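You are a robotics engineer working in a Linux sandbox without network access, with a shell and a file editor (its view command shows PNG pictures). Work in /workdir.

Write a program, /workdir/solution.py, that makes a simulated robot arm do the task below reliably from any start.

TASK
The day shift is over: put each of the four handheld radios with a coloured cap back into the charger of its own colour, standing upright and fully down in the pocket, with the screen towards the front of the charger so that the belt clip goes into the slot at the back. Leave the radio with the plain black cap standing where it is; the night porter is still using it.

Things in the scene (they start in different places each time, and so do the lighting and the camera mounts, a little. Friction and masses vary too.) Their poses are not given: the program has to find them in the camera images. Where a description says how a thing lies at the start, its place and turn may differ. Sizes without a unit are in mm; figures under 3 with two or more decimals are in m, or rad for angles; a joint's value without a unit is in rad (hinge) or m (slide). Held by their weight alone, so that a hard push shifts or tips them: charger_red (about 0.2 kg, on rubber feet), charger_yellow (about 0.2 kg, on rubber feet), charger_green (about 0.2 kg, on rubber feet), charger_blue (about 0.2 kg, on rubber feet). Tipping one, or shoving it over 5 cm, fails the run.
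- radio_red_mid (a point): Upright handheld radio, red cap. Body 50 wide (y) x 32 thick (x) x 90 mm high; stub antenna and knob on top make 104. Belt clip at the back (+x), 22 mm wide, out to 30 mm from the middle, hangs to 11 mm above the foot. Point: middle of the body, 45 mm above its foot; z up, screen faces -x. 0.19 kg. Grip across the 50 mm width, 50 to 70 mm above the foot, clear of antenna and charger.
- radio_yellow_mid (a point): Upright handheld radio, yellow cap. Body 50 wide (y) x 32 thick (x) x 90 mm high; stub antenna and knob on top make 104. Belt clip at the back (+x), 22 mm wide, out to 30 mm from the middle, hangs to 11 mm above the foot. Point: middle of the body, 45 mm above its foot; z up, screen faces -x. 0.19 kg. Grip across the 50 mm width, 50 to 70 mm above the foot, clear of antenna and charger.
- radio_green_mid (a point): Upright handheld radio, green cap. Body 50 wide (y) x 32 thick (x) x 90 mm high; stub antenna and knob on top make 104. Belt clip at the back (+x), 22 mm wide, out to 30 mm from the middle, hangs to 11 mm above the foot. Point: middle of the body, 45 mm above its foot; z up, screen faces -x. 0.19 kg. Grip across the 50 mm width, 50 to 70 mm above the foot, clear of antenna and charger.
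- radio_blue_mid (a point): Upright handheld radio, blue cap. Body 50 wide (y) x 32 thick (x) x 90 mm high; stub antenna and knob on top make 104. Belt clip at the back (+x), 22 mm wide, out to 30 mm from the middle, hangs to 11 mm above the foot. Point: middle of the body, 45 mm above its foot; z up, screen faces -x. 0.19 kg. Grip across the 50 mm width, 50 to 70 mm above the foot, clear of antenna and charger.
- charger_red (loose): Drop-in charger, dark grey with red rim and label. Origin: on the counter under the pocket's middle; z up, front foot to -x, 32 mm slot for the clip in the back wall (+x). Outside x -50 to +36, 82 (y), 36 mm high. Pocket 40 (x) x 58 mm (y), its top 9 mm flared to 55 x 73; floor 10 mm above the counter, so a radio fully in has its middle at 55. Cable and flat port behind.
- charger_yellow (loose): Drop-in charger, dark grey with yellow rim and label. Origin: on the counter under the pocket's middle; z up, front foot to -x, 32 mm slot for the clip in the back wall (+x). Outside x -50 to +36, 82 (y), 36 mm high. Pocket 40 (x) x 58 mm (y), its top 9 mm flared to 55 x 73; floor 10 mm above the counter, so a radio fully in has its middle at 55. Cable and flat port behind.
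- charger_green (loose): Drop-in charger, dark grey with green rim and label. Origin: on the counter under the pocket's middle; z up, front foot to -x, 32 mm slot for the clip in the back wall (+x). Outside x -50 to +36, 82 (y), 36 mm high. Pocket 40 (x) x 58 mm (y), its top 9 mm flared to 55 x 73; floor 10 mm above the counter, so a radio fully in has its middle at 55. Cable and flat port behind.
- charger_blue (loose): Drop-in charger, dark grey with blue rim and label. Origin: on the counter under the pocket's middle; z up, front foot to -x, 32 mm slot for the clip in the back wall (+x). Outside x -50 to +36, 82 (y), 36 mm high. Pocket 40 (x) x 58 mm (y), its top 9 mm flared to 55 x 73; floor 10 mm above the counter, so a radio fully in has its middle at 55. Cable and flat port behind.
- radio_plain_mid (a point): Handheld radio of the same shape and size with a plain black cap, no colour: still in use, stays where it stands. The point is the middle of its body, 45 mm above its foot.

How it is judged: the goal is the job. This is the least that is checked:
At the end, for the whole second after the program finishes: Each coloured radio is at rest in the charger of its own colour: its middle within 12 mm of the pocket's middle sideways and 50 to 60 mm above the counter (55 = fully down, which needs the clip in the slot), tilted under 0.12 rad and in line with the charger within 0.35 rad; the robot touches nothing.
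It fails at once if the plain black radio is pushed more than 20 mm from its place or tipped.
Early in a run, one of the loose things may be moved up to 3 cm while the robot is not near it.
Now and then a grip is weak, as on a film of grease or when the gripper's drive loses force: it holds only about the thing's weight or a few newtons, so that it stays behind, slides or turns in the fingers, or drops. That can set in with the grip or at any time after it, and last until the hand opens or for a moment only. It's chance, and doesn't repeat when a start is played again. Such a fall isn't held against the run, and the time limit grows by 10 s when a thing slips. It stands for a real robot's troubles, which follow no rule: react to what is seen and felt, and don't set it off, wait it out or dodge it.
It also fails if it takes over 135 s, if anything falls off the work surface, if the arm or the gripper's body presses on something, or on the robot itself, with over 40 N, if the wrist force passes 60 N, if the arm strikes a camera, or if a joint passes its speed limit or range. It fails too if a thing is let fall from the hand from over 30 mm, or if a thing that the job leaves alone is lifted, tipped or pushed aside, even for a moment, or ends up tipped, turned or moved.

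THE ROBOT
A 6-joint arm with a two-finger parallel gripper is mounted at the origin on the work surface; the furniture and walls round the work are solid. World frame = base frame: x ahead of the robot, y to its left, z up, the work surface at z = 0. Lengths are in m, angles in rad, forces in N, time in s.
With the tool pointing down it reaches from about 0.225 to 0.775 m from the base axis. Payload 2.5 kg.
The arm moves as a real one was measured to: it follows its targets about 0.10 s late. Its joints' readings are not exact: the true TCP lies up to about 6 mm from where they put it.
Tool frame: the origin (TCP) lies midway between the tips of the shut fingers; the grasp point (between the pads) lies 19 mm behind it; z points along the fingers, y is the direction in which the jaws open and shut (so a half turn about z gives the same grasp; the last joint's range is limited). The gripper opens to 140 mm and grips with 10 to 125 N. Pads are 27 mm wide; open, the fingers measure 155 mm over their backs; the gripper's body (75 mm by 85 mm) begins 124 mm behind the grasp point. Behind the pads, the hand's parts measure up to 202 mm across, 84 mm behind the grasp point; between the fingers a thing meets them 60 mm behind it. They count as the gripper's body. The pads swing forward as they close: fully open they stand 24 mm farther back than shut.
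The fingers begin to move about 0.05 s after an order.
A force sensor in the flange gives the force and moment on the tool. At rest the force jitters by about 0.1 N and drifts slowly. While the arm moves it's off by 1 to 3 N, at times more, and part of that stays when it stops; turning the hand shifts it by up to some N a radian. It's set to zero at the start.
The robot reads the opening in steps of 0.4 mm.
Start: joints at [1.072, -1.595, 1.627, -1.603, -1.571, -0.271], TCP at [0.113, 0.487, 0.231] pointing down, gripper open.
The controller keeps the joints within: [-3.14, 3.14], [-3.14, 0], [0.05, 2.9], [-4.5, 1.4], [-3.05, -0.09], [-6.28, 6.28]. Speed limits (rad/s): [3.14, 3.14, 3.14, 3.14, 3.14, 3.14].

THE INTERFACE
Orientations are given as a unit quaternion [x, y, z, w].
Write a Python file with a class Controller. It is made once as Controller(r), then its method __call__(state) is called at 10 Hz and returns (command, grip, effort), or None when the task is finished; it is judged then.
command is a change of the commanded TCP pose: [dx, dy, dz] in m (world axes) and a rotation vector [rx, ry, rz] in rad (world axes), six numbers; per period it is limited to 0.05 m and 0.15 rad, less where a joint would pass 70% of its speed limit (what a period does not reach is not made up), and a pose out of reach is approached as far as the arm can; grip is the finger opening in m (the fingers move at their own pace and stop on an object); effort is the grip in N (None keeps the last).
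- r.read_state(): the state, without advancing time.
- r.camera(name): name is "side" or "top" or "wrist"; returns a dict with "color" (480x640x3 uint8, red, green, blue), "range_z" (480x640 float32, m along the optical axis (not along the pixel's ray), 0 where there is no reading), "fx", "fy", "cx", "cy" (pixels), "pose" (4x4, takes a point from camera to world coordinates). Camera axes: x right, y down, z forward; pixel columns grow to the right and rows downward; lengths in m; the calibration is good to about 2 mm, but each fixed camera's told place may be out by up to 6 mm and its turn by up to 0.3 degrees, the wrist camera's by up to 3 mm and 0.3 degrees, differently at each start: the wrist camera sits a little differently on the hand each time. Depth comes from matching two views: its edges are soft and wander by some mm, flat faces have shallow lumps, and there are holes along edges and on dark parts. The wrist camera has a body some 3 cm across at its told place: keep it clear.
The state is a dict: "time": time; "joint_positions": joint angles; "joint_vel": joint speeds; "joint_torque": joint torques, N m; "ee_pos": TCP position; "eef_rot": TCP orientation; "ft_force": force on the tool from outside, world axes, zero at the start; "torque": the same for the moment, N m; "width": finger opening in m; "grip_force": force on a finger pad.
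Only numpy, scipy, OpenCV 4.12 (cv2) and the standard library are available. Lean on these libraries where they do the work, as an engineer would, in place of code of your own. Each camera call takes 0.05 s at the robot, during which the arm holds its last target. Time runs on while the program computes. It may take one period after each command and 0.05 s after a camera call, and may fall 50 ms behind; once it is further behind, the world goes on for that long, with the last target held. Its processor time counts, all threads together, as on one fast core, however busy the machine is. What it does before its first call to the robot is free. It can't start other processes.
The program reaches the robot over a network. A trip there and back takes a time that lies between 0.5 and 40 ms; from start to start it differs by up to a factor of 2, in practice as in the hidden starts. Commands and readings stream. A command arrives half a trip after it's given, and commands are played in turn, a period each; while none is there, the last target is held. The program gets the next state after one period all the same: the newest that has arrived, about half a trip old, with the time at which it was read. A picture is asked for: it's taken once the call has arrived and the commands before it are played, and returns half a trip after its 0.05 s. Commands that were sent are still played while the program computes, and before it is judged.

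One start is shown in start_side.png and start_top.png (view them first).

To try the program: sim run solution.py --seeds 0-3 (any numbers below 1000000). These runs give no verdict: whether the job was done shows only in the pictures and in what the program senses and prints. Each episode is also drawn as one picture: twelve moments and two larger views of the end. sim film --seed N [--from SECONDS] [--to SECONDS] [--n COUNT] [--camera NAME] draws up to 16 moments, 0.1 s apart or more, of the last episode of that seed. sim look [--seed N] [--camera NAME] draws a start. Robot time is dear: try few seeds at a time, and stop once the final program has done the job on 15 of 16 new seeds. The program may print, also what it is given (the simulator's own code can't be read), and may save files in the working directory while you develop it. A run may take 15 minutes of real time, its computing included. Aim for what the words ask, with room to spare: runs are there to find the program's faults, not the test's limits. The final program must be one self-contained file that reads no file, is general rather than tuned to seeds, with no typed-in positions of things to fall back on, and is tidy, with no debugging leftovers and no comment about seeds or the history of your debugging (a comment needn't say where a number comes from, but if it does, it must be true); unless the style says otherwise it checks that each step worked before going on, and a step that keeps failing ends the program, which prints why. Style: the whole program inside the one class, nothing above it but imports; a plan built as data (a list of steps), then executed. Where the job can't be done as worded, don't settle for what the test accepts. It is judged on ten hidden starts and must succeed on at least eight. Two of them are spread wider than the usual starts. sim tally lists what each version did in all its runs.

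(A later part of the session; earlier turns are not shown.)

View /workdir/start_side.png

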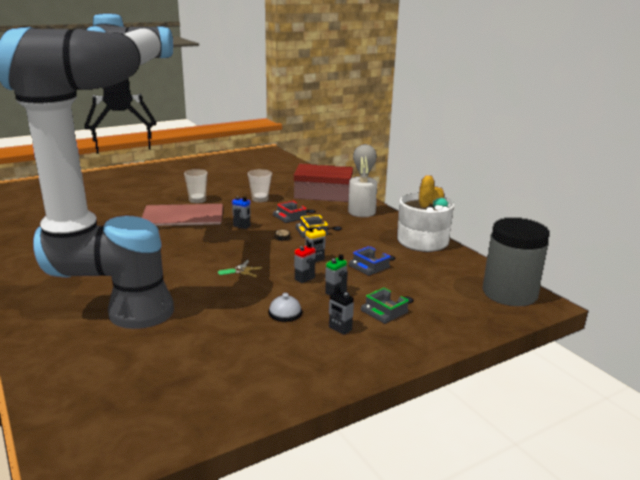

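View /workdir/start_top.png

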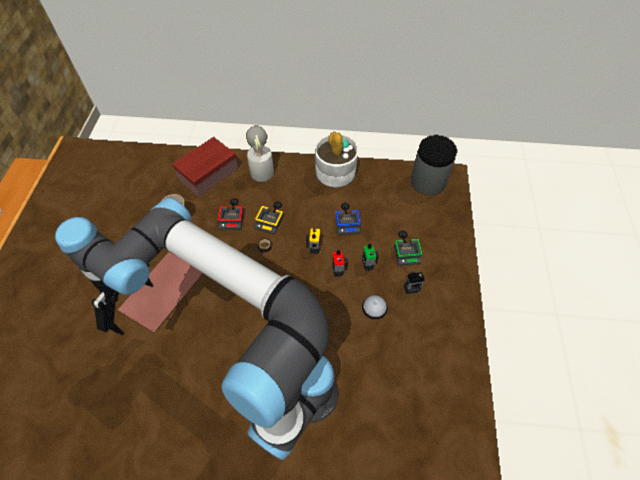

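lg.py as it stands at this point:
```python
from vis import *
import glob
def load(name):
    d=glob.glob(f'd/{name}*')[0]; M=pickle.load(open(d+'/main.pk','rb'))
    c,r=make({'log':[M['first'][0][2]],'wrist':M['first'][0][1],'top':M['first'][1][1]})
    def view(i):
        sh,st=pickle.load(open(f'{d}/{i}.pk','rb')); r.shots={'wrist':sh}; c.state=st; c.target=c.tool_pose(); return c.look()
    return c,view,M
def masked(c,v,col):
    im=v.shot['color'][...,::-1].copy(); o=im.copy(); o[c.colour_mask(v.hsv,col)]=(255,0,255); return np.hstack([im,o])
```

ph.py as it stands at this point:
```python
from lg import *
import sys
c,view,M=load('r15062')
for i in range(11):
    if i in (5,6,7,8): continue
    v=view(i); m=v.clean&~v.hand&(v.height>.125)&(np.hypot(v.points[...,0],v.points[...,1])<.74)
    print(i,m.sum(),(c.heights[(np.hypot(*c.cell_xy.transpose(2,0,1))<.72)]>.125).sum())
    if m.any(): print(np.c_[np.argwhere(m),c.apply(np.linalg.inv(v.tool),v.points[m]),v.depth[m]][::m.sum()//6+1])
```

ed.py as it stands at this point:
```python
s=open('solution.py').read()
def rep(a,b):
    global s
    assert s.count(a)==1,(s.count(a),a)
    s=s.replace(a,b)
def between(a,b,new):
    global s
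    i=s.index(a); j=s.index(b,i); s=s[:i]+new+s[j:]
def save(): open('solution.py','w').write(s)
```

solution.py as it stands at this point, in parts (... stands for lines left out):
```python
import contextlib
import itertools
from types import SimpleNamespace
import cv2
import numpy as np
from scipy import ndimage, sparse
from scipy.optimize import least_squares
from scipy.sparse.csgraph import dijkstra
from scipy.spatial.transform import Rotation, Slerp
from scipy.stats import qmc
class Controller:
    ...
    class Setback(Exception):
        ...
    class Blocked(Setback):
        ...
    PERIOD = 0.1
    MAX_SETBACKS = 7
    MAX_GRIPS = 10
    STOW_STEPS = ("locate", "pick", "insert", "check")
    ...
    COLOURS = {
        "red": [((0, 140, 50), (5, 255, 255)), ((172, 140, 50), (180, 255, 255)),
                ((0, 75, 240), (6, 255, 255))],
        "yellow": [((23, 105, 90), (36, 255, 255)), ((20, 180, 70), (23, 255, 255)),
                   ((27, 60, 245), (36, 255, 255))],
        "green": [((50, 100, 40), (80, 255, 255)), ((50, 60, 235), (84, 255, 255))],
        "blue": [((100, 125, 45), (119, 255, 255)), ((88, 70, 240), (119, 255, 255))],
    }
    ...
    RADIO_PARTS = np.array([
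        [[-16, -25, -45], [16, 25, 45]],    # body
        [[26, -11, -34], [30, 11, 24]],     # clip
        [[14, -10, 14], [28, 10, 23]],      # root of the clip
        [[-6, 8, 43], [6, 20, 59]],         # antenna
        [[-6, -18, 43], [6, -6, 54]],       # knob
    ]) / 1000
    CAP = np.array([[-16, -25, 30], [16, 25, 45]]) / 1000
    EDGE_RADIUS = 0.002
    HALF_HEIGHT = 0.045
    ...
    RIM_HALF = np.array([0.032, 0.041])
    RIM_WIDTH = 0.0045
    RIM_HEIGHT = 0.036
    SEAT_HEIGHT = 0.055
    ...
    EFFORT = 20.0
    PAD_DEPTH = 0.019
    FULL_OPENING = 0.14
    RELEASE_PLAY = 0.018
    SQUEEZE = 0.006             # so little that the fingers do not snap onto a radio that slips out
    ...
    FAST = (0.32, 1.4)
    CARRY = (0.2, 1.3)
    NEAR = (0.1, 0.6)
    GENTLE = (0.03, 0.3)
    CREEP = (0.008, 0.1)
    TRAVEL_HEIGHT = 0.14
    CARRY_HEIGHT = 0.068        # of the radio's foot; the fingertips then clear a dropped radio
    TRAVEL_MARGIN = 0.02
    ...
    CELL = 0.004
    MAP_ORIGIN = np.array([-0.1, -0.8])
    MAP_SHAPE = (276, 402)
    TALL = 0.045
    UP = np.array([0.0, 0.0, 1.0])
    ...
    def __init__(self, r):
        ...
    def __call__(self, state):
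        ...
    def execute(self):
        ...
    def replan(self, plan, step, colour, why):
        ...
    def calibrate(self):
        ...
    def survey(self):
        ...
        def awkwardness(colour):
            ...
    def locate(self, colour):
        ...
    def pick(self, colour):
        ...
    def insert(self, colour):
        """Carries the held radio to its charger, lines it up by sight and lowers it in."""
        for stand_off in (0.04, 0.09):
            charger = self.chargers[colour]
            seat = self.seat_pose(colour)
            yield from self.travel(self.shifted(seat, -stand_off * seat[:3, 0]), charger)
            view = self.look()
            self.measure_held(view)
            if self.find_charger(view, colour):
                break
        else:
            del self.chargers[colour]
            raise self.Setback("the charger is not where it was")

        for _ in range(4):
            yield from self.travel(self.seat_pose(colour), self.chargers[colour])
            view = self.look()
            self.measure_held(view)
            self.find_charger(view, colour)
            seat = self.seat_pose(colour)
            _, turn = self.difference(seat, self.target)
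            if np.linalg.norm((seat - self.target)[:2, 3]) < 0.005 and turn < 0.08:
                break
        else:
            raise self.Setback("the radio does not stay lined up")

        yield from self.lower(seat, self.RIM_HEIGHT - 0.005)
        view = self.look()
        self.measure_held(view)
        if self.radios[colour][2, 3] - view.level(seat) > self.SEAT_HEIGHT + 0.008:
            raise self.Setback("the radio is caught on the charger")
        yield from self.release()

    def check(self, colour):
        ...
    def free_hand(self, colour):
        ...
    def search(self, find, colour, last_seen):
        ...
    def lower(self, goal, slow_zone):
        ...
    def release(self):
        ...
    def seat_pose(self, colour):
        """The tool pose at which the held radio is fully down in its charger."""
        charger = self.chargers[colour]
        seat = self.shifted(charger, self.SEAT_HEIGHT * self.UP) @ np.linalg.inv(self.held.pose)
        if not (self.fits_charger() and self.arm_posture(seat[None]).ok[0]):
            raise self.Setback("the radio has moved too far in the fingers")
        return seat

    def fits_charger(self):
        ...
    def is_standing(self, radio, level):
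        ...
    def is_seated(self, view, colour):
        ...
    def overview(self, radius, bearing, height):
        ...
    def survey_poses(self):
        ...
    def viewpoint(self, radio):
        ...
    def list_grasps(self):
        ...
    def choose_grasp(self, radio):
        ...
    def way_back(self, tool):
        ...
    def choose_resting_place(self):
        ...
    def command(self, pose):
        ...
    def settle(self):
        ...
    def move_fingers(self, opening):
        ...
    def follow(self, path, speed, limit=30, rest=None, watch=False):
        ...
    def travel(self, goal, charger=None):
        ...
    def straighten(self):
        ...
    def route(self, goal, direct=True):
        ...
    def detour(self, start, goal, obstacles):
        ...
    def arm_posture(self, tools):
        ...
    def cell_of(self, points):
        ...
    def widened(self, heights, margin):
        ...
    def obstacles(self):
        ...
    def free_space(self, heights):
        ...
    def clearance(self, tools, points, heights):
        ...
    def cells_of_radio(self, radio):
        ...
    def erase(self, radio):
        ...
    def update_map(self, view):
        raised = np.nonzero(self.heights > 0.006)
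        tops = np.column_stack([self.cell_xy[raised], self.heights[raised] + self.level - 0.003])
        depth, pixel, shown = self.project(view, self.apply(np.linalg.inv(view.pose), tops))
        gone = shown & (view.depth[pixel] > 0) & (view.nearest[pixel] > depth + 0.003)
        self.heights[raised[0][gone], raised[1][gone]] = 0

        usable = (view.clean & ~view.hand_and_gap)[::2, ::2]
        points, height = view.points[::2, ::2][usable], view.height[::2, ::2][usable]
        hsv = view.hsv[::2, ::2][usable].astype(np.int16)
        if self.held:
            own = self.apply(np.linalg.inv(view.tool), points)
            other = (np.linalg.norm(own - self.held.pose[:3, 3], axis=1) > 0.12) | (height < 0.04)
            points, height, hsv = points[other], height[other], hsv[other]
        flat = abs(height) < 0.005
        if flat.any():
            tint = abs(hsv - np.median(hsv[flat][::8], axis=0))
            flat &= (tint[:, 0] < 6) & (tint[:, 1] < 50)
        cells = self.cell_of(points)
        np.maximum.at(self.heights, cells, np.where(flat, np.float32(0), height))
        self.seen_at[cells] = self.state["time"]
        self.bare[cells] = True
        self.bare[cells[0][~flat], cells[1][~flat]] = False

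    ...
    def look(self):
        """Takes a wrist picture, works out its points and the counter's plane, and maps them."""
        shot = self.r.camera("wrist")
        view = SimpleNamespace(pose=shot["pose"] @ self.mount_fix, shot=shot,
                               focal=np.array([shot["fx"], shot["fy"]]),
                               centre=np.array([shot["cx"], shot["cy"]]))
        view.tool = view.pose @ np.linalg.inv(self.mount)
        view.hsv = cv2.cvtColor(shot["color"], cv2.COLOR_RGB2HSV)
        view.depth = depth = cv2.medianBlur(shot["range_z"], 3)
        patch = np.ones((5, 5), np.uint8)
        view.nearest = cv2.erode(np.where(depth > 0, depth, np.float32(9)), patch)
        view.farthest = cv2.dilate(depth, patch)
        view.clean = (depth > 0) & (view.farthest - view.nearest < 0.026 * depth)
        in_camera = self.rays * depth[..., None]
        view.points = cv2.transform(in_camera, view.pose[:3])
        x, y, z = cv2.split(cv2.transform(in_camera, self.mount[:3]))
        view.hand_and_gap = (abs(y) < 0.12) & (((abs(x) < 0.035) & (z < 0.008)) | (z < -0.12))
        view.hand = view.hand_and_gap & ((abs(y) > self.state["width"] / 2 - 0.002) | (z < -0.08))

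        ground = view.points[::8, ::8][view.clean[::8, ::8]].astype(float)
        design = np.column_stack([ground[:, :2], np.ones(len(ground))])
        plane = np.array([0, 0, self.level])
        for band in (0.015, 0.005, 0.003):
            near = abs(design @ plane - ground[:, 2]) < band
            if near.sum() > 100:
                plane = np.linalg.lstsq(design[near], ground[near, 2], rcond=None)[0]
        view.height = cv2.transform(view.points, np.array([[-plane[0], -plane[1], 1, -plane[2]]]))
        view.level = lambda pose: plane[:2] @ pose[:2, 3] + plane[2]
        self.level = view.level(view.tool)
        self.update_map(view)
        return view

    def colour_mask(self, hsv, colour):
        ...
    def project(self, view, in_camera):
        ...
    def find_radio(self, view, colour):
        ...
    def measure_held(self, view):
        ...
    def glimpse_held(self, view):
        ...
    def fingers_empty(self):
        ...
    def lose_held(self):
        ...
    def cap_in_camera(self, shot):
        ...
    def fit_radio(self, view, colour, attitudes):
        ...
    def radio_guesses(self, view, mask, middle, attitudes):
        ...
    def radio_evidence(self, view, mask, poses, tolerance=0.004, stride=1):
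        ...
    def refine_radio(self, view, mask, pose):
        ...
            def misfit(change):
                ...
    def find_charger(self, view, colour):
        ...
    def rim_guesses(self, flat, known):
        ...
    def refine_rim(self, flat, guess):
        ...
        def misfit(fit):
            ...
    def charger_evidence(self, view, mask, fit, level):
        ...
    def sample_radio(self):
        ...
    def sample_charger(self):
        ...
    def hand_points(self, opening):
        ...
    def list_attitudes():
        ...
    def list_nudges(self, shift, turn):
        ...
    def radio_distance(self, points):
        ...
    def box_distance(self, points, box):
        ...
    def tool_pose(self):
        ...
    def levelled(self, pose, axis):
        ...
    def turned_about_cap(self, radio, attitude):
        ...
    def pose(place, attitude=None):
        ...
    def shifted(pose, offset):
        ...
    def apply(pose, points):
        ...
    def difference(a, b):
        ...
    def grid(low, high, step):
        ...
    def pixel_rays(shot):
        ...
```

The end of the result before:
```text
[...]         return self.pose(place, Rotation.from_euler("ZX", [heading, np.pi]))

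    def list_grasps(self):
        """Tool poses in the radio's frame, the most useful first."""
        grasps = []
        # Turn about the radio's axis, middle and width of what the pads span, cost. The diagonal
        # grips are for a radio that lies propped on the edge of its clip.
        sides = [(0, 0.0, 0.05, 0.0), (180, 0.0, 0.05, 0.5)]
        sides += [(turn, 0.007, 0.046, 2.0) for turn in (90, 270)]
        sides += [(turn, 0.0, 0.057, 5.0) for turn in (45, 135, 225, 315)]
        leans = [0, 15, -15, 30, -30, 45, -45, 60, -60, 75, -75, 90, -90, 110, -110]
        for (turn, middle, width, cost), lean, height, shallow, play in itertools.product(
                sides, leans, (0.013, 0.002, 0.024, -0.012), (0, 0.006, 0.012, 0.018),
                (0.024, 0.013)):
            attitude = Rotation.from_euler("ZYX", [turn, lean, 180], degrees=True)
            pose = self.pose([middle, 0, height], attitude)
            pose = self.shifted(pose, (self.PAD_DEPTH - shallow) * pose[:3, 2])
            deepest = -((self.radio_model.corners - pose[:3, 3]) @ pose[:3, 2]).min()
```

```bash
cd /workdir; head -30 d/r17142*/ev.txt | cut -c1-120; grep -A14 "insert red" d/r17142*/ev.txt | tail -32| cut -c1-120; cat > ph.py <<'E'
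from lg import *
import sys
for n in sys.argv[1:]:
  c,view,M=load(n); R_=np.hypot(*c.cell_xy.transpose(2,0,1))
  for i in range(4):
    v=view(i); m=v.clean&~v.hand_and_gap&(v.height>.125)&(np.hypot(v.points[...,0],v.points[...,1])<.74)
    print(n,i,m.sum(),(c.heights[R_<.72]>.125).sum())
    if m.any(): print(np.c_[np.argwhere(m),c.apply(np.linalg.inv(v.tool),v.points[m]),v.depth[m],v.points[m]][::m.sum()//4+1])
  k=(M['H']>.125)&(R_<.74); print(c.cell_xy[k],M['H'][k])
E
python3 ph.py r17142
```

```text
  0.09 survey
  1.82   look 0 level -3.8 tool [382.4 322.1 349.9] ypr [ 40.1  -5.7 180. ] F [ 0.63   2.039 -0.107] grip 0.0
  1.82     charger yellow [590.8 344.2  -4.9] ypr [-14.3   0.    0. ]
  1.82     radio yellow [386.8 227.   41.6] ypr [70.  0.  0.] [68.74   0.881  0.881]
  1.82     charger green [619.   67.2  -4.5] ypr [3.2 0.  0. ]
  1.82     radio blue [464.7  37.5  41.5] ypr [24.1  0.   0. ] [93.065  0.686  0.833]
  3.39   look 1 level -3.9 tool [486.8 114.  349.9] ypr [  13.2   -5.7 -180. ] F [ 2.334  3.028 -0.073] grip 0.0
  3.39     radio green [ 458.5 -187.9   40.7] ypr [175.4   0.    0. ] [132.623   0.879   0.884]
  3.39     charger blue [ 561.3 -117.2   -4.3] ypr [-6.1  0.   0. ]
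  4.66   look 2 level -3.9 tool [ 486.8 -113.9  349.9] ypr [ -13.2   -5.7 -180. ] F [ 3.504  3.513 -0.385] grip 0.0
  4.66     charger red [ 531.8 -394.1   -4.9] ypr [20.8  0.   0. ]
  4.66     radio red [ 383.7 -305.9   41. ] ypr [140.7   0.    0. ] [89.869  0.787  0.864]
  6.12   look 3 level -3.9 tool [ 382.4 -322.   349.9] ypr [ -40.1   -5.7 -180. ] F [5.1   3.274 0.07 ] grip 0.0
  6.12     grasp (0.0, 0.07400000000000001, '[ 0.  0. -6.] ypr [  0.   0. 180.]')
  6.12     grasp (0.0, 0.07400000000000001, '[ 0.  0. -6.] ypr [  0.   0. 180.]')
  6.12     grasp (0.0, 0.07400000000000001, '[ 0.  0. -6.] ypr [  0.   0. 180.]')
  6.12     grasp (0.0, 0.07400000000000001, '[-0.  0. -6.] ypr [  0.   0. 180.]')
  6.12 locate red
  9.09   look 4 level -3.3 tool [ 406.9 -324.9  140. ] ypr [140.8  -0.  180. ] F [ 1.983 -2.888  0.427] grip 0.0
  9.09     radio red [ 382.5 -303.    42.2] ypr [140.8   0.    0. ] [73.796  0.903  0.903]
  9.09 pick red
  9.09     grasp (0.0, 0.07400000000000001, '[-0. -0. -6.] ypr [  0.   0. 180.]')
 12.36   look 5 level -2.8 tool [ 382.4 -302.9   51. ] ypr [140.8  -0.  180. ] F [ 1.614 -2.82  -2.634] grip 20.5
 12.36     held [ 0.1 -0.4 -6.2] ypr [ -0.   0. 180.]
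 12.36 insert red
 18.52 INJECT
 19.12 release
 19.82 SETBACK insert red injected
 19.82 free_hand red
 19.82 release
 65.22     cap moved [ 0.481 -1.868  6.969]
 65.22     held [0.2 0.  0.5] ypr [   0.    0. -180.]
 65.22 SETBACK insert red the radio slips in the fingers
 65.22 free_hand red
 65.38   look 19 level -3.3 tool [ 435.4 -342.4  137. ] ypr [  -9.1    0.  -180. ] F [ 3.533  2.975 -1.892] grip 26.6
 65.38     held [ 0.2 -0.1  0.5] ypr [   0.    0. -180.]
 66.25   look 20 level -3.2 tool [ 461.6 -317.9  110. ] ypr [  -9.1    0.  -180. ] F [ 3.784  2.787 -2.377] grip 26.6
 66.25     held [ 0.  -0.2  0.6] ypr [   0.    0. -180.]
 66.25 lower
 68.02 release
 69.02 locate red
 69.62   look 21 level -3.3 tool [ 432.5 -313.3  155.7] ypr [ -9.2  -0.  180. ] F [4.376 3.05  0.059] grip 0.0
 69.62     radio red [ 461.4 -318.    41.7] ypr [-9.6  0.   0. ] [75.669  0.913  0.913]
 69.62 pick red
 69.62     grasp (0.0, 0.07400000000000001, '[ 0.  0. -6.] ypr [  0.   0. 180.]')
 72.88   look 22 level -2.9 tool [ 461.3 -317.9   50.4] ypr [  -9.6    0.  -180. ] F [ 4.16   3.002 -2.802] grip 20.2
 72.88     held [-0.6 -0.4 -6.5] ypr [   0.    0. -180.]
 72.88 insert red
 74.64   look 23 level -3.3 tool [ 494.9 -408.3  103.3] ypr [  20.8    0.  -180. ] F [ 2.409  2.975 -2.374] grip 20.2
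 74.64     held [-0.6 -0.3 -6.5] ypr [   0.    0. -180.]
 74.64     charger red [ 528.1 -393.2   -3.1] ypr [20.8  0.   0. ]
 75.31   look 24 level -3.3 tool [ 528.6 -393.1  102.9] ypr [  20.8    0.  -180. ] F [ 1.726  2.495 -1.856] grip 20.2
 75.31     held [-0.2  0.6 -6.5] ypr [   0.    0. -180.]
 75.31     charger red [ 528.5 -393.7   -3.3] ypr [21.2  0.   0. ]
 75.31 lower
 77.38   look 25 level -3.1 tool [ 528.6 -393.3   46. ] ypr [ 21.2  -0.  180. ] F [2.474 2.645 0.934] grip 20.4
 77.38     held [-0.2  0.5 -6.6] ypr [   0.    0. -180.]
 77.38 release
 78.44 check red
 78.44 locate red
 78.94   look 26 level -3.5 tool [ 500.7 -404.7  140.1] ypr [ 21.1   0.  180. ] F [ 2.336  2.592 -0.124] grip 0.0
 78.94     radio red [ 527.7 -393.3   52.1] ypr [19.8 -0.2  0.6] [77.488  0.925  0.925]
r17142 0 0 0
r17142 1 0 0
r17142 2 4 1
[[445.     537.      -0.0383   0.0946  -0.0745   0.1708   0.421   -0.1956   0.4203]
 [446.     537.      -0.0399   0.0955  -0.0729   0.1727   0.4193  -0.1962   0.4185]]
r17142 3 0 1
[[-0.022 -0.026]
 [-0.014 -0.058]
 [-0.01  -0.062]
 ...
 [ 0.186  0.042]
 [ 0.186  0.046]
 [ 0.186  0.05 ]] [0.2253 0.205  0.1887 0.2108 0.2096 0.1541 0.2152 0.22   0.2217 0.1969 0.2183 0.225  0.1923 0.2197 0.2216 0.226  0.1966 0.2212 0.2237 0.1963 0.2195
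 0.1959 0.2207 0.2234 0.1953 0.201  0.2209 0.2227 0.2005 0.2203 0.2219 0.2226 0.198  0.2175 0.2204 0.223  0.1953 0.2122 0.2196 0.2224 0.2241 0.1976
 0.217  0.2206 0.2252 0.2261 0.2331 0.2028 0.217  0.2245 0.2253 0.2261 0.2338 0.2327 0.2326 0.2048 0.219  0.2245 0.2261 0.2273 0.2325 0.2333 0.233
 0.2323 0.2307 0.2048 0.219  0.2245 0.2261 0.2268 0.2274 0.2319 0.2321 0.2316 0.2272 0.2049 0.2209 0.2234 0.226  0.2267 0.2281 0.2288 0.231  0.2314
 0.2318 0.2308 0.2313 0.2317 0.2312 0.2301 0.2211 0.2191 0.2188 0.2095 0.2233 0.2258 0.2264 0.2271 0.2295 0.2302 0.2298 0.2293 0.2299 0.2288 0.2266
 0.2253 0.2163 0.2178 0.2185 0.2181 0.174  0.1866 0.1912 0.217  0.2213 0.2201 0.2207 0.222  0.2111 0.2119 0.2126 0.2141 0.2156 0.2171 0.2177 0.2175
 0.219  0.1763 0.1838 0.1864 0.1901 0.1964 0.2009 0.2036 0.207  0.2095 0.2111 0.2118 0.2141 0.2149 0.2163 0.2183 0.1695 0.1793 0.1847 0.1892 0.1947
 0.1991 0.2035 0.2061 0.2085 0.211  0.2135 0.2141 0.2149 0.2155 0.1698 0.1773 0.1839 0.1913 0.1957 0.1994 0.2019 0.2054 0.2087 0.211  0.2127 0.1673
 0.1766 0.1822 0.1887 0.1959 0.2004 0.2028 0.2055 0.2078 0.2105 0.1694 0.1769 0.1825 0.1906 0.1979 0.2005 0.203  0.2054 0.2083 0.1715 0.1743 0.1835
 0.1927 0.1972 0.1997 0.206  0.2039 0.1745 0.1856 0.1902 0.1945 0.2015 0.1319 0.1275 0.1717 0.183  0.1903 0.1952 0.1362 0.1323 0.1759 0.1851 0.2238
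 0.2275 0.2309 0.1273 0.2218 0.225  0.1525 0.1409 0.132  0.127  0.2205 0.2261 0.177  0.152  0.1384 0.1316 0.1276 0.1261 0.2106 0.2231 0.2257 0.1766
 0.1656 0.1522 0.143  0.1363 0.1291 0.1278 0.1255 0.2099 0.2237 0.176  0.1679 0.1612 0.1569 0.1453 0.1334 0.1324 0.1272 0.1257 0.2095 0.2224 0.1698
 0.167  0.1626 0.1585 0.1522 0.1409 0.134  0.129  0.126  0.2109 0.222  0.1729 0.1656 0.1621 0.1601 0.1537 0.1475 0.1356 0.1334 0.1312 0.1272 0.22
 0.218  0.1784 0.1748 0.1684 0.1643 0.16   0.1532 0.1473 0.1385 0.1364 0.1302 0.1291 0.2195 0.2169 0.1775 0.1742 0.1703 0.1662 0.1595 0.1553 0.1491
 0.1427 0.1384 0.1363 0.1337 0.1299 0.1276 0.1272 0.2166 0.214  0.1794 0.1761 0.1699 0.1655 0.1615 0.1575 0.1512 0.1462 0.1423 0.1402 0.1379 0.1362
 0.1339 0.1286 0.1276 0.1255 0.2182 0.2155 0.181  0.1758 0.1716 0.1676 0.1635 0.1584 0.1551 0.1509 0.1464 0.1436 0.1437 0.1402 0.1373 0.136  0.1318
 0.2477 0.223  0.2204 0.2149 0.1873 0.1743 0.1733 0.1706 0.165  0.1602 0.1562 0.1525 0.1514 0.1488 0.1451 0.1438 0.1418 0.1347 0.1337 0.1293 0.229
 0.2197 0.2161 0.2125 0.182  0.179  0.1722 0.1666 0.1627 0.1599 0.1564 0.1551 0.1514 0.1501 0.1455 0.1435 0.1413 0.1377 0.1356 0.129  0.2418 0.2371
 0.2304 0.2228 0.2183 0.2137 0.2019 0.1823 0.1746 0.1718 0.1665 0.1634 0.161  0.1573 0.1553 0.1533 0.1498 0.1496 0.1448 0.1445 0.1412 0.1349 0.1287
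 0.2503 0.2438 0.2382 0.2308 0.2273 0.2221 0.2161 0.2089 0.1876 0.1774 0.174  0.1698 0.1671 0.1647 0.1634 0.1612 0.1567 0.1534 0.153  0.1503 0.1515
 0.147  0.1415 0.1346 0.1284 0.2537 0.2497 0.2449 0.2376 0.2319 0.2267 0.2232 0.2173 0.2102 0.2059 0.1851 0.1765 0.1754 0.1703 0.1691 0.1668 0.1664
 0.1633 0.1612 0.1577 0.1561 0.1551 0.1507 0.1473 0.1406 0.1324 0.1263 0.263  0.2554 0.2507 0.2453 0.2381 0.233  0.2278 0.2236 0.2185 0.2125 0.2088
 0.2052 0.1957 0.1798 0.1768 0.1746 0.1723 0.1701 0.1667 0.1654 0.1617 0.1618 0.1605 0.158  0.1549 0.1547 0.1447 0.1319 0.1282 0.2616 0.2571 0.2502
 0.2439 0.2375 0.234  0.23   0.2265 0.2213 0.2171 0.2133 0.2113 0.2093 0.2057 0.1826 0.1746 0.1732 0.171  0.1699 0.1676 0.1664 0.1659 0.1654 0.1677
 0.1723 0.1585 0.1376 0.2046 0.2058 0.2602 0.2558 0.2503 0.2434 0.2402 0.236  0.2326 0.2277 0.2233 0.2196 0.2187 0.2167 0.2139 0.2111 0.2108 0.1863
 0.1809 0.1776 0.1753 0.1732 0.1729 0.1723 0.1728 0.1756 0.1778 0.178  0.1812 0.1869 0.1968 0.2002 0.2031 0.2021 0.2588 0.2581 0.252  0.245  0.2402
 0.2385 0.2353 0.2287 0.2276 0.2266 0.2213 0.2188 0.2165 0.2163 0.2152 0.2138 0.2143 0.2133 0.2113 0.1804 0.1779 0.1808 0.1809 0.1835 0.1844 0.1883
 0.1899 0.1932 0.2051 0.1916 0.2567 0.2551 0.2484 0.2451 0.241  0.2377 0.2319 0.2311 0.2276 0.224  0.2229 0.2226 0.2216 0.221  0.22   0.2197 0.2193
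 0.2203 0.2208 0.2226 0.2214 0.2194 0.2172 0.2163 0.2135 0.2124 0.2071 0.2536 0.2528 0.2504 0.245  0.2403 0.2362 0.2344 0.2302 0.2284 0.2272 0.2252
 0.2249 0.2244 0.2233 0.2245 0.2264 0.2252 0.2239 0.202  0.2026 0.2052 0.2058 0.2062 0.2083 0.2496 0.248  0.2427 0.2424 0.2405 0.2358 0.2317 0.2304
 0.2309 0.2315 0.2294 0.2299 0.2286 0.2466 0.2457 0.2439 0.2414 0.2397 0.2378 0.2359 0.234  0.233  0.2311]
```

```bash
cd /workdir; python3 - <<'E'
from ed import rep,between,save
rep("""        usable = (view.clean & ~view.hand_and_gap)[::2, ::2]
""","""        # Depth is smeared around the hand, and what is as high as the hand is the robot itself.
        smeared = cv2.dilate(view.hand_and_gap.astype(np.uint8), np.ones((15, 15), np.uint8)) > 0
        low = view.height < max(view.tool[2, 3] - 0.05, 0.13)
        usable = (view.clean & low & ~smeared)[::2, ::2]
""")
rep("""        view.hand_and_gap = (abs(y) < 0.12) & (((abs(x) < 0.035) & (z < 0.008)) | (z < -0.12))
""","""        view.hand_and_gap = ((depth > 0) & (abs(y) < 0.12)
                             & (((abs(x) < 0.035) & (z < 0.008)) | (z < -0.12)))
""")
rep("""            charger = self.chargers[colour]
            seat = self.seat_pose(colour)
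            yield from self.travel(self.shifted(seat, -stand_off * seat[:3, 0]), charger)
""","""            seat = self.seat_pose(colour)
            lookout = self.shifted(seat, -stand_off * seat[:3, 0])
            yield from self.travel(lookout, self.chargers[colour])
""")
save()
E
export OMP_NUM_THREADS=1 OPENBLAS_NUM_THREADS=1; cat > ph.py <<'E'
from lg import *
import os
for d in sorted(glob.glob('d/r*')):
  n=d[2:]; c,view,M=load(n); R_=np.hypot(*c.cell_xy.transpose(2,0,1)); o=[]
  for i in range(4):
    v=view(i); o.append(int((c.heights[(R_<.72)&(R_>.25)]>.125).sum()))
  print(n,o)
E
python3 ph.py; sed -n '420,$p' solution.py
```

```text
r15017_1311 [0, 0, 0, 0]
r15031_1312 [0, 0, 0, 0]
r15062_1309 [0, 0, 0, 0]
r15261_1485 [0, 0, 0, 0]
r15268_1492 [0, 0, 0, 0]
r15275_1491 [0, 0, 0, 0]
r15284_1490 [0, 0, 0, 0]
r15450_1583 [0, 0, 0, 0]
r15537_1584 [0, 0, 0, 0]
r16033_1754 [0, 0, 0, 0]
r16055_1757 [0, 0, 0, 0]
r16059_1758 [0, 0, 0, 0]
r16301_1868 [0, 0, 0, 0]
r16325_1867 [0, 0, 0, 0]
r16494_1962 [0, 0, 0, 0]
r16518_1960 [0, 0, 0, 0]
r16633_2022 [0, 0, 0, 0]
r16668_2069 [0, 0, 0, 0]
r16720_2114 [0, 0, 0, 0]
r16942_2156 [0, 0, 0, 0]
r17142_2242 [0, 0, 0, 0]
            deepest = -((self.radio_model.corners - pose[:3, 3]) @ pose[:3, 2]).min()
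            if deepest - self.PAD_DEPTH > 0.056:
                continue
            best_height = 0.013 if abs(lean) < 30 else 0.002
            cost += (abs(lean) / 15 + 4 * (abs(lean) > 60) + 40 * abs(height - best_height)
                     + 30 * shallow + 0.3 * (play < 0.02))
            grasps.append(SimpleNamespace(pose=pose, width=width, opening=width + play, cost=cost))
        return sorted(grasps, key=lambda grasp: grasp.cost)

    def choose_grasp(self, radio):
        """The best grasp that the arm reaches and for which there is room, or None."""
        others = np.where(self.cells_of_radio(radio), np.float32(0), self.heights)
        tight, roomy = self.widened(others, 0.004), self.widened(others, 0.008)
        poses = radio @ np.array([grasp.pose for grasp in self.grasps])
        usable = (poses[:, 2, 2] < -np.cos(0.85)) & (abs(poses[:, 2, 1]) < 0.55)
        usable[usable] = self.arm_posture(poses[usable]).ok
        hands = {opening: self.hand_points(opening) for opening in {g.opening for g in self.grasps}}
        for grasp, pose in itertools.compress(zip(self.grasps, poses), usable):
            back = self.way_back(pose)
            way = np.array([self.shifted(pose, step * back) for step in (0, 0.03, 0.075)])
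            heights = roomy if grasp.opening - grasp.width > 0.02 else tight
            if (self.clearance(way, hands[grasp.opening], heights).min() > 0.001
                    and self.route(way[-1]) is not None):
                return SimpleNamespace(pose=pose, hover=way[-1], back=back, width=grasp.width,
                                       opening=grasp.opening, cost=grasp.cost)
        return None

    def way_back(self, tool):
        """The steepest way up that keeps the pads in their planes."""
        back = self.UP - tool[2, 1] * tool[:3, 1]
        return back / np.linalg.norm(back)

    def choose_resting_place(self):
        """A pose on the bare counter for the held radio: upright if the grip allows it, and
        otherwise lying where there is room for a better grip."""
        radio = self.target @ self.held.pose
        upright = self.held.pose[2, 2] < -np.cos(1.15)
        vertical = self.UP if upright else np.cross(self.held.pose[1, :3], self.UP)
        attitude = self.levelled(radio, vertical if upright or radio[2, :3] @ vertical > 0
                                 else -vertical)
        hand = self.hand_points(0.08)
        fingers = attitude.apply(self.apply(np.linalg.inv(self.held.pose), hand))
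        height = self.level - min(attitude.apply(self.radio_model.corners)[:, 2].min(),
                                  fingers[:, 2].min() - 0.005)
        leaning = self.held.pose[2, 2] > -np.cos(0.45)

        to_clutter, to_tall = (field[::4, ::4].ravel() for field in self.free_space(self.heights))
        spots = self.cell_xy[::4, ::4].reshape(-1, 2)
        radius = np.hypot(*spots.T)
        good = ((to_clutter > (0.042 if upright else 0.07)) & (to_tall > 0.06)
                & (radius > 0.36) & (radius < 0.66))
        cost = np.linalg.norm(spots - radio[:2, 3], axis=1)
        cost += 2 * np.maximum((0.16 if leaning else 0.09) - to_tall, 0)
        cost += 2 * np.maximum(0.18 - self.to_edge[::4, ::4].ravel(), 0)
        spots, cost = spots[good], cost[good]
        turns = np.arange(-5, 7) * np.pi / 6
        options = sorted((cost[i] + 0.05 * abs(turn), i, turn)
                         for i in np.argsort(cost)[:120:3] for turn in turns)
        heights = self.widened(self.heights, 0.012)
        for _, i, turn in options:
            place = self.pose([*spots[i], height], Rotation.from_euler("z", turn) * attitude)
            if not upright and abs(place[:2, 2] @ spots[i]) > 0.3 * np.hypot(*spots[i]):
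                continue
            tool = place @ np.linalg.inv(self.held.pose)
            if (self.arm_posture(tool[None]).ok[0]
                    and self.clearance(tool[None], hand, heights)[0] > -0.002
                    and self.route(tool) is not None):
                return place
        raise self.Setback("no free place to put the radio down")

    # ---------------------------------------------------------------- motion

    def command(self, pose):
        change = np.r_[pose[:3, 3] - self.target[:3, 3],
                       Rotation.from_matrix(pose[:3, :3] @ self.target[:3, :3].T).as_rotvec()]
        self.target = pose
        return change, self.opening, self.EFFORT

    def settle(self):
        """Waits for the arm to arrive; if it stops elsewhere, that becomes the target."""
        for _ in range(7):
            yield self.command(self.target)
            shift, turn = self.difference(self.target, self.tool_pose())
            if shift < 0.0008 and turn < 0.003 and abs(self.state["joint_vel"]).max() < 0.02:
                return
        self.target = self.tool_pose()

    def move_fingers(self, opening):
        self.opening = opening
        for count in range(15):
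            before = self.state["width"]
            yield self.command(self.target)
            if count >= 2 and abs(self.state["width"] - before) < 0.0005:
                return

    def follow(self, path, speed, limit=30, rest=None, watch=False):
        """Moves smoothly through poses. Returns what cut the move short: "force" above the
        limit, "slip" of a watched radio, or None."""
        path = np.array([self.target, *path])
        places, attitudes = path[:, :3, 3], Rotation.from_matrix(path[:, :3, :3])
        lasts = np.hypot(np.linalg.norm(np.diff(places, axis=0), axis=1) / speed[0],
                         (attitudes[1:] * attitudes[:-1].inv()).magnitude() / speed[1])
        times = np.r_[0, np.cumsum(lasts + 1e-6)]
        ticks = np.linspace(0, times[-1], int(np.ceil(times[-1] / self.PERIOD)) + 1)
        window = 3 if speed[0] > self.GENTLE[0] else 1
        track = np.column_stack([np.interp(ticks, times, axis) for axis in places.T] + [ticks])
        track = np.pad(track, ((0, window - 1), (0, 0)), "edge")
        track = ndimage.uniform_filter1d(track, window, axis=0, mode="nearest",
                                         origin=(window - 1) // 2)[1:]
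        turning = Slerp(times, attitudes)(np.clip(track[:, 3], 0, times[-1]))
        rest = self.state["ft_force"] if rest is None else rest
        for count, (place, attitude) in enumerate(zip(track[:, :3], turning), 1):
            yield self.command(self.pose(place, attitude))
            if np.linalg.norm(self.state["ft_force"] - rest) > limit:
                yield self.command(self.tool_pose())
                return "force"
            if self.held and self.fingers_empty():
                self.lose_held()
            if watch and count % 3 == 0 and count < len(track) - 2:
                cap = self.cap_in_camera(self.r.camera("wrist"))
                if np.linalg.norm(cap - self.held.cap) > 0.004:
                    return "slip"
        return None

    def travel(self, goal, charger=None):
        """Moves to the goal, or as close above it as is clear. On the way to a charger the radio
        is watched, and a slip is a setback unless the charger is already at hand."""
        for alarms_left in range(4, -1, -1):
            path = self.route(goal, direct=False) if self.held else None
            path = self.route(goal) if path is None else path
            if path is None:
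                yield from self.straighten()
                path = self.route(goal)
            if path is None:
                raise self.Setback("the way leads out of the arm's reach")
            cause = yield from self.follow(path, self.CARRY if self.held else self.FAST,
                                           watch=charger is not None and alarms_left > 0)
            yield from self.settle()
            if cause == "force":
                raise self.Setback("the hand ran into something")
            if cause is None:
                return
            before = self.held.pose
            self.measure_held(self.look())
            slid = self.difference(before, self.held.pose)[0] > 0.004
            at_hand = np.linalg.norm((self.target - charger)[:2, 3]) < 0.1
            if slid and not (at_hand and self.fits_charger()):
                raise self.Setback("the radio slips in the fingers")

    def straighten(self):
        """Points the hand down, well inside the arm's reach, from where more ways are open."""
        x, y = self.target[:2, 3] * 0.5 / np.hypot(*self.target[:2, 3])
        down = self.levelled(self.target, -self.UP)
        path = self.route(self.pose([x, y, self.TRAVEL_HEIGHT], down))
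        if path is not None:
            yield from self.follow(path, self.CARRY)
            yield from self.settle()

    def route(self, goal, direct=True):
        """Tool poses from here to above the goal, clear of the map; None if out of reach."""
        start = self.target
        obstacles = self.obstacles()
        line = np.linspace(start[:2, 3], goal[:2, 3], 20)
        radius = np.hypot(*line.T)
        line *= np.maximum(min(radius[0], radius[-1], 0.33) / radius, 1)[:, None]
        if not direct and np.linalg.norm(line[-1] - line[0]) > 0.06:
            line = self.detour(line[0], line[-1], obstacles)
        along = np.r_[0, np.cumsum(np.linalg.norm(np.diff(line, axis=0), axis=1) + 1e-9)]

        # The turn about the vertical goes the long way if the last joint's range demands it.
        first, last = Rotation.from_matrix(start[:3, :3]), Rotation.from_matrix(goal[:3, :3])
        _, _, qz, qw = (last * first.inv()).as_quat(canonical=True)
        spin = 2 * np.arctan2(qz, qw)
        swing = np.diff(self.arm_posture(np.array([start, goal])).bearing)[0]
        if abs(self.state["joint_positions"][5] + swing - spin) > 5.6:
            spin -= 2 * np.pi * np.sign(spin)
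        tilt = (Rotation.from_euler("z", -spin) * last * first.inv()).as_rotvec()
        extent = np.hypot(along[-1], 0.1 * np.hypot(spin, np.linalg.norm(tilt)))
        share = np.linspace(0, 1, int(extent / 0.008) + 2)

        path = np.tile(np.eye(4), (len(share), 1, 1))
        path[:, :3, :3] = (Rotation.from_rotvec(np.outer(share * spin, self.UP))
                           * Rotation.from_rotvec(np.outer(share, tilt)) * first).as_matrix()
        for axis in (0, 1):
            path[:, axis, 3] = np.interp(share * along[-1], along, line[:, axis])
        points = self.hand_points(0.06 if self.held else max(self.opening, 0.09))
        if self.held:
            load = self.apply(self.held.pose, self.radio_model.points[::4])
            points = np.vstack([points, load])
            lowest = self.level + self.CARRY_HEIGHT - (path[:, 2, :3] @ load.T).min(axis=1)
        else:
            lowest = np.maximum(start[2, 3] + share * (goal - start)[2, 3], 0.12)
        room = self.clearance(path, points, self.widened(obstacles, 0.012))
        ramps = self.TRAVEL_MARGIN - room - 1.5 * extent * abs(share[:, None] - share)
        path[:, 2, 3] = np.maximum(lowest, ramps.max(axis=1))
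        # A route may lead out of an awkward posture, but not into one.
        ok = self.arm_posture(path).ok
        return path if ok[np.argmax(ok):].all() else None

    def detour(self, start, goal, obstacles):
        """A line over the counter that keeps a carried radio away from other things."""
        to_clutter, to_tall = (field[1::3, 1::3] for field in self.free_space(obstacles))
        places = self.cell_xy[1::3, 1::3].reshape(-1, 2)
        cost = (1 + np.exp(-(to_clutter / 0.04) ** 2) + 3 * (to_tall < 0.055)
                + 5 * np.exp(-to_tall / 0.04) + 80 * np.maximum(0.2 - self.to_edge[1::3, 1::3], 0))
        cost = cost.ravel() + 50 * (np.hypot(*places.T) < 0.3)
        rows, columns = to_tall.shape
        index = np.arange(cost.size).reshape(rows, columns)[2:-2, 2:-2].ravel()
        hops = [(0, 1), (1, 0), (1, 1), (1, -1), (1, 2), (2, 1), (1, -2), (2, -1)]
        tails = np.tile(index, len(hops))
        heads = np.concatenate([index + i * columns + j for i, j in hops])
        lengths = np.repeat([np.hypot(*hop) for hop in hops], len(index))
        graph = sparse.csr_matrix((lengths * (cost[tails] + cost[heads]), (tails, heads)),
                                  shape=(cost.size, cost.size))
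        node, end = (np.linalg.norm(places - p, axis=1).argmin() for p in (start, goal))
        _, towards = dijkstra(graph, directed=False, indices=end, return_predecessors=True)
        line = [start]
        while towards[node] not in (end, -9999):
            node = towards[node]
            line.append(places[node])
        line = ndimage.gaussian_filter1d(np.array(line + [goal]), 1.0, axis=0, mode="nearest")
        return np.vstack([start, line[1:-1], goal])

    def arm_posture(self, tools):
        """Where the arm's wrist is for tool poses, and whether it takes them comfortably."""
        pointing = tools[:, :3, 2]
        wrist = tools[:, :3, 3] - 0.3434 * pointing
        radius = np.maximum(np.hypot(wrist[:, 0], wrist[:, 1]), 0.134)
        bearing = np.arctan2(wrist[:, 1], wrist[:, 0]) - np.arcsin(0.1333 / radius)
        ahead = np.column_stack([np.cos(bearing), np.sin(bearing), 0 * bearing])
        left = np.cross(self.UP, ahead)
        link = np.cross(pointing, left)
        sine = np.linalg.norm(link, axis=1)
        inner_wrist = wrist - 0.0997 * link / np.maximum(sine, 1e-6)[:, None]
        reach = (inner_wrist * ahead).sum(axis=1)
        stretch = np.hypot(reach, inner_wrist[:, 2] - 0.1625)
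        camera = tools[:, :3] @ self.mount[:, 3] - inner_wrist
        camera -= np.clip((camera * left).sum(axis=1), -0.2, 0)[:, None] * left
        ok = ((reach > 0.11) & (stretch > 0.25) & (stretch < 0.795) & (sine > 0.55)
              & (np.linalg.norm(camera, axis=1) > 0.095))
        joints = np.stack([wrist, inner_wrist, inner_wrist - 0.13 * left], axis=1)
        return SimpleNamespace(ok=ok, bearing=bearing, joints=joints)

    # ------------------------------------------------------------ height map

    def cell_of(self, points):
        cells = ((points[..., :2] - self.MAP_ORIGIN) / self.CELL).astype(int)
        return tuple(np.clip(cells[..., i], 0, self.MAP_SHAPE[i] - 1) for i in (0, 1))

    def widened(self, heights, margin):
        size = 2 * round(margin / self.CELL) + 1
        return cv2.dilate(heights, cv2.getStructuringElement(cv2.MORPH_ELLIPSE, (size, size)))

    def obstacles(self):
< truncated lines 276-451 >
...ontinue
            fits = []
            for guess in self.radio_guesses(view, mask, blob.mean(axis=0), attitudes):
                fit = self.refine_radio(view, mask, guess)
                fits += [fit] if self.held else [fit, fit @ np.diag([-1.0, -1.0, 1.0, 1.0])]
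                evidence = self.radio_evidence(view, mask, np.array(fits))
                best = np.argmax(evidence.score)
                if evidence.agreement[best] > 0.85 and (self.held or fits[best][2, 2] > 0.99):
                    break
            if fits and evidence.agreement[best] > 0.77 and evidence.seen[best] > 0.3:
                off_cap = self.box_distance(self.apply(np.linalg.inv(fits[best]), blob), self.CAP)
                if np.mean(off_cap < 0.005) > 0.5:
                    return fits[best]
        return None

    def radio_guesses(self, view, mask, middle, attitudes):
        """Yields a few rough and distinct poses for a radio whose cap shows at a point."""
        model = self.radio_model
        sight = view.pose[:3, 3] - middle
        facing = sight / np.linalg.norm(sight) @ attitudes @ model.normals[model.coloured].T
        facing = np.where(facing > 0.35, facing, 1e-9)
        cap = facing @ model.points[model.coloured] / facing.sum(axis=1, keepdims=True)
        poses = np.tile(np.eye(4), (len(attitudes), 1, 1))
        poses[:, :3, :3] = attitudes
        poses[:, :3, 3] = middle - np.einsum("nij,nj->ni", attitudes, cap)
        scores = self.radio_evidence(view, mask, poses, 0.01, 3).score
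        for _ in range(5):
            best = np.argmax(scores)
            if scores[best] <= 0:
                return
            guess = poses[best]
            scores[np.einsum("nij,ij->n", attitudes, attitudes[best]) > 1 + 2 * np.cos(0.6)] = 0
            for nudges in self.nudges:
                nearby = guess @ nudges
                evidence = self.radio_evidence(view, mask, nearby, 0.005, 3)
                guess = nearby[np.argmax(evidence.score)]
            if evidence.agreement[np.argmax(evidence.score)] > 0.7:
                yield guess

    def radio_evidence(self, view, mask, poses, tolerance=0.004, stride=1):
        """How well the picture bears out each pose: a score, the share of the facing surface
        that is seen as expected, and the share that agrees of what is not hidden."""
        model = self.radio_model
        seen = (np.linalg.inv(view.pose) @ poses).astype(np.float32)
        turn = seen[:, :3, :3].transpose(0, 2, 1)
        points = model.points[::stride] @ turn + seen[:, None, :3, 3]
        depth, pixel, shown = self.project(view, points)
        facing = -np.einsum("nki,nki->nk", model.normals[::stride] @ turn, points) / depth
        weight = np.where(facing > 0.35, facing, 0)
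        judged = shown & (view.farthest[pixel] > depth - tolerance)
        hit = judged & (view.nearest[pixel] < depth + tolerance)
        hit &= mask[pixel] == model.coloured[::stride]
        hits, misses = (weight * hit).sum(axis=1), (weight * (judged & ~hit)).sum(axis=1)
        lowest = (poses[:, 2, :3] @ model.corners.T).min(axis=1) + poses[:, 2, 3] - self.level
        hits[(lowest < -0.002 - 1.5 * tolerance) | (lowest > (1.0 if self.held else 0.045))] = 0
        return SimpleNamespace(score=hits - misses, seen=hits / weight.sum(axis=1),
                               agreement=hits / np.maximum(hits + misses, 1e-6))

    def refine_radio(self, view, mask, pose):
        """Fits the radio's surface to the depth points and its cap to the coloured outline."""
        # Around the foot of a raised or standing radio there may be a charger.
        floor = 0.04 if self.apply(pose, self.CAP)[:, 2].mean() - self.level > 0.07 else 0.006
        usable = (view.clean & ~view.hand & (view.height > floor))[::2, ::2]
        points = view.points[::2, ::2][usable]
        rows, columns = np.nonzero(mask & (view.nearest < 9))
        rays = self.rays[rows, columns]
        coloured = self.apply(view.pose, rays * view.nearest[rows, columns, None])
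        angles = np.linspace(0, 2 * np.pi, 24, endpoint=False)
        directions = np.array([np.cos(angles), np.sin(angles)])
        rounding = 0.0045
        corners = np.array(list(itertools.product(*(self.CAP + [[rounding], [-rounding]]).T)))
        points = points[np.linalg.norm(points - pose[:3, 3], axis=1) < 0.09]
        to_camera = np.linalg.inv(view.pose)
        for gate in (0.009, 0.004):
            to_radio = np.linalg.inv(pose)
            near = points[abs(self.radio_distance(self.apply(to_radio, points))) < gate]
            near = self.apply(to_radio, near[::len(near) // 300 + 1])
            on_cap = self.box_distance(self.apply(to_radio, coloured), self.CAP) < gate + 0.004
            if len(near) < 20 or on_cap.sum() < 20:
                break
            outline = (cv2.convexHull(rays[on_cap, :2].copy())[:, 0] @ directions).max(axis=0)
            eye = self.apply(to_radio, view.pose[:3, 3])
            on_facing_side = (np.sign(corners[:, :2]) * eye[:2] > self.CAP[1, :2]).any(axis=1)
            visible = corners[on_facing_side | (corners[:, 2] > self.CAP[:, 2].mean())]
            start = pose

            def misfit(change):
                moved = self.pose(change[:3] / 1000, Rotation.from_rotvec(change[3:] / 40))
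                surface = self.radio_distance((near - moved[:3, 3]) @ moved[:3, :3])
                cap = self.apply(to_camera @ start @ moved, visible)
                edge = (cap[:, :2] / cap[:, 2:] @ directions).max(axis=0)
                edge = (edge - outline) * cap[:, 2].mean() + rounding
                return 1000 * np.r_[surface, np.tile(edge, 4), change * 2e-4]

            change = least_squares(misfit, np.zeros(6), loss="soft_l1", f_scale=0.7,
                                   ftol=1e-3, max_nfev=12).x
            pose = start @ self.pose(change[:3] / 1000, Rotation.from_rotvec(change[3:] / 40))
        return pose

    def find_charger(self, view, colour):
        """Notes the pose of a charger if the picture shows enough of its coloured rim."""
        mask = self.colour_mask(view.hsv, colour)
        top = cv2.dilate(np.where(view.depth > 0, view.height, np.float32(0)), np.ones((3, 3)))
        rim = mask & (top > 0.025) & (top < 0.046)
        if rim.sum() < 60:
            return False
        eye, rays = view.pose[:3, 3], self.rays[rim] @ view.pose[:3, :3].T
        known = self.chargers.get(colour)
        count, labels = cv2.connectedComponents(cv2.dilate(rim.astype(np.uint8), np.ones((25, 25))))
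        labels = labels[rim]
        best = None
        for label in np.argsort(-np.bincount(labels))[:min(count - 1, 3)]:
            middle = view.points[rim][labels == label]
            middle = np.median(middle, axis=0) if known is None else known[:3, 3]
            level = view.level(self.pose(middle))
            flat = eye[:2] + rays[:, :2] * (level + self.RIM_HEIGHT - eye[2]) / rays[:, 2:]
            flat = flat[np.linalg.norm(flat - middle[:2], axis=1) < 0.1]
            if len(flat) < 60:
                continue
            guesses = self.rim_guesses(flat, known)
            scores = [self.charger_evidence(view, mask, guess, level)[0] for guess in guesses]
            fit = self.refine_rim(flat, guesses[int(np.argmax(scores))])
            score, agreement = self.charger_evidence(view, mask, fit, level)
            if agreement > 0.85 and score > (0.7 if known is None else 0.3):
                best = self.pose([*fit[:2], level], Rotation.from_euler("z", fit[2]))
            if best is not None or known is not None:
                break
        if best is not None:
            self.chargers[colour] = best
        return best is not None

    def rim_guesses(self, flat, known):
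        """Places and headings that put a corner of the rim on a corner of the points' box."""
        box = cv2.minAreaRect(flat.astype(np.float32))
        guesses = []
        for quarter, corner in itertools.product(range(4), cv2.boxPoints(box)):
            heading = np.radians(box[2] + 90 * quarter)
            axes = Rotation.from_euler("z", heading).as_matrix()[:2, :2]
            inward = np.sign((box[0] - corner) @ axes) * self.RIM_HALF
            guesses.append([*(corner + axes @ inward), heading])
        if known is not None:
            heading = np.arctan2(known[1, 0], known[0, 0])
            guesses = [guess for guess in guesses if np.cos(guess[2] - heading) > 0.7]
            guesses.append([*known[:2, 3], heading])
        return guesses

    def refine_rim(self, flat, guess):
        flat = flat[::len(flat) // 400 + 1]

        def misfit(fit):
            cos, sin = np.cos(fit[2]), np.sin(fit[2])
            local = abs((flat - fit[:2]) @ np.array([[cos, -sin], [sin, cos]]))
            return (local - self.RIM_HALF + self.RIM_WIDTH / 2).max(axis=1) * 1000

        return least_squares(misfit, guess, loss="cauchy", f_scale=3.0,
                             x_scale=[0.001, 0.001, 0.03], max_nfev=20).x

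    def charger_evidence(self, view, mask, fit, level):
        """The net share of the charger's colour pattern that the picture confirms, and the
        share that agrees of what is not hidden."""
        model = self.charger_model
        pose = self.pose([*fit[:2], level], Rotation.from_euler("z", fit[2]))
        depth, pixel, shown = self.project(
            view, self.apply(np.linalg.inv(view.pose) @ pose, model.points))
        judged = shown & (view.depth[pixel] > depth - 0.012)
        hits = (judged & (mask[pixel] == model.coloured)).sum()
        return (2 * hits - judged.sum()) / len(judged), hits / max(judged.sum(), 1)

    # ---------------------------------------------------------------- shapes

    def sample_radio(self):
        points, normals = [], []
        for part in self.RADIO_PARTS:
            for axis, side in itertools.product(range(3), (0, 1)):
                low, high = part[0] + 0.002, part[1] - 0.002
                low[axis] = high[axis] = part[side, axis]
                face = self.grid(low, high, 0.005)
                points.append(face)
                normals.append(np.tile(np.eye(3)[axis] * (2 * side - 1), (len(face), 1)))
        points, normals = np.vstack(points), np.vstack(normals)
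        outer = self.radio_distance(points + 0.002 * normals) > 0.001
        points, normals = points[outer].astype(np.float32), normals[outer].astype(np.float32)
        corners = np.array([c for part in self.RADIO_PARTS for c in itertools.product(*part.T)])
        coloured = self.box_distance(points, self.CAP) < 0.001
        return SimpleNamespace(points=points, normals=normals, corners=corners, coloured=coloured)

    def sample_charger(self):
        """Points on the rim and the label, which are coloured, and in the slot and pocket."""
        (x, y), z = self.RIM_HALF - self.RIM_WIDTH / 2, self.RIM_HEIGHT
        coloured = [([-x, -y, z], [-x, y, z]), ([-x, -y, z], [x, -y, z]), ([-x, y, z], [x, y, z]),
                    ([x, -y, z], [x, -0.019, z]), ([x, 0.019, z], [x, y, z]),
                    ([-0.043, -0.017, 0.017], [-0.04, 0.009, 0.017])]
        plain = [([x, -0.012, z], [x, 0.012, z]), ([-0.01, -0.02, z], [-0.01, 0.02, z])]
        parts = [self.grid(low, high, 0.004) for low, high in coloured + plain]
        flags = [np.full(len(part), i < len(coloured)) for i, part in enumerate(parts)]
        return SimpleNamespace(points=np.vstack(parts), coloured=np.concatenate(flags))

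    def hand_points(self, opening):
        """Points that outline the hand and its camera, in the tool frame."""
        inner = opening / 2
        fingers = [self.grid([-0.0135, inner, -0.075], [0.0135, inner + 0.0075, -0.003], 0.012),
                   self.grid([-0.019, inner, -0.143], [0.019, inner + 0.034, -0.075], 0.02)]
        camera = self.mount[:3, 3]
        return np.vstack(fingers + [finger * [1, -1, 1] for finger in fingers] + [
            self.grid([-0.04, -0.06, -0.28], [0.04, 0.06, -0.143], 0.035),
            self.grid(camera - 0.025, camera + 0.025, 0.025)])

    @staticmethod
    def list_attitudes():
        """Ways in which a radio may stand, lean or lie."""
        angles = [(heading, 0, 0) for heading in range(0, 360, 10)]
        angles += itertools.product(range(0, 360, 20), (20, 45, 70, 90, 112), range(0, 360, 45))
        return Rotation.from_euler("ZYZ", angles, degrees=True).as_matrix()

    def list_nudges(self, shift, turn):
        """Small changes of a radio's pose about its cap, no change among them."""
        spread = np.vstack([np.zeros(6), 2 * qmc.Halton(6, scramble=False).random(150) - 1])
        cap = self.CAP.mean(axis=0)
        return np.array([self.pose(cap + shift * row[:3], Rotation.from_rotvec(turn * row[3:]))
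                         @ self.pose(-cap) for row in spread])

    def radio_distance(self, points):
        return self.box_distance(points[:, None], self.RADIO_PARTS).min(axis=1)

    def box_distance(self, points, box):
        """Signed distance to boxes with rounded edges."""
        low, high = box[..., 0, :], box[..., 1, :]
        beyond = np.maximum(low - points, points - high) + self.EDGE_RADIUS
        return (np.linalg.norm(np.maximum(beyond, 0), axis=-1)
                + np.minimum(beyond.max(axis=-1), 0) - self.EDGE_RADIUS)

    # -------------------------------------------------------------- geometry

    def tool_pose(self):
        return self.pose(self.state["ee_pos"], Rotation.from_quat(self.state["eef_rot"]))

    def levelled(self, pose, axis):
        """The attitude nearest to a pose's in which one of its own directions points up."""
        attitude = Rotation.from_matrix(pose[:3, :3])
        return Rotation.align_vectors([self.UP], [attitude.apply(axis)])[0] * attitude

    def turned_about_cap(self, radio, attitude):
        top = self.HALF_HEIGHT * self.UP
        return self.pose(self.apply(radio, top) - attitude.apply(top), attitude)

    @staticmethod
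    def pose(place, attitude=None):
        pose = np.eye(4)
        pose[:3, 3] = place
        if attitude is not None:
            pose[:3, :3] = attitude.as_matrix()
        return pose

    @staticmethod
    def shifted(pose, offset):
        pose = pose.copy()
        pose[:3, 3] += offset
        return pose

    @staticmethod
    def apply(pose, points):
        return points @ pose[:3, :3].T + pose[:3, 3]

    @staticmethod
    def difference(a, b):
        return (np.linalg.norm((a - b)[:3, 3]),
                Rotation.from_matrix(a[:3, :3].T @ b[:3, :3]).magnitude())

    @staticmethod
    def grid(low, high, step):
        axes = [np.linspace(a, b, int(np.ceil((b - a) / step - 1e-6)) + 1)
                for a, b in zip(low, high)]
        return np.stack(np.meshgrid(*axes), axis=-1).reshape(-1, 3)

    @staticmethod
    def pixel_rays(shot):
        v, u = np.indices(shot["range_z"].shape)
        return np.dstack([(u - shot["cx"]) / shot["fx"], (v - shot["cy"]) / shot["fy"],
                          np.ones(u.shape)]).astype(np.float32)
```

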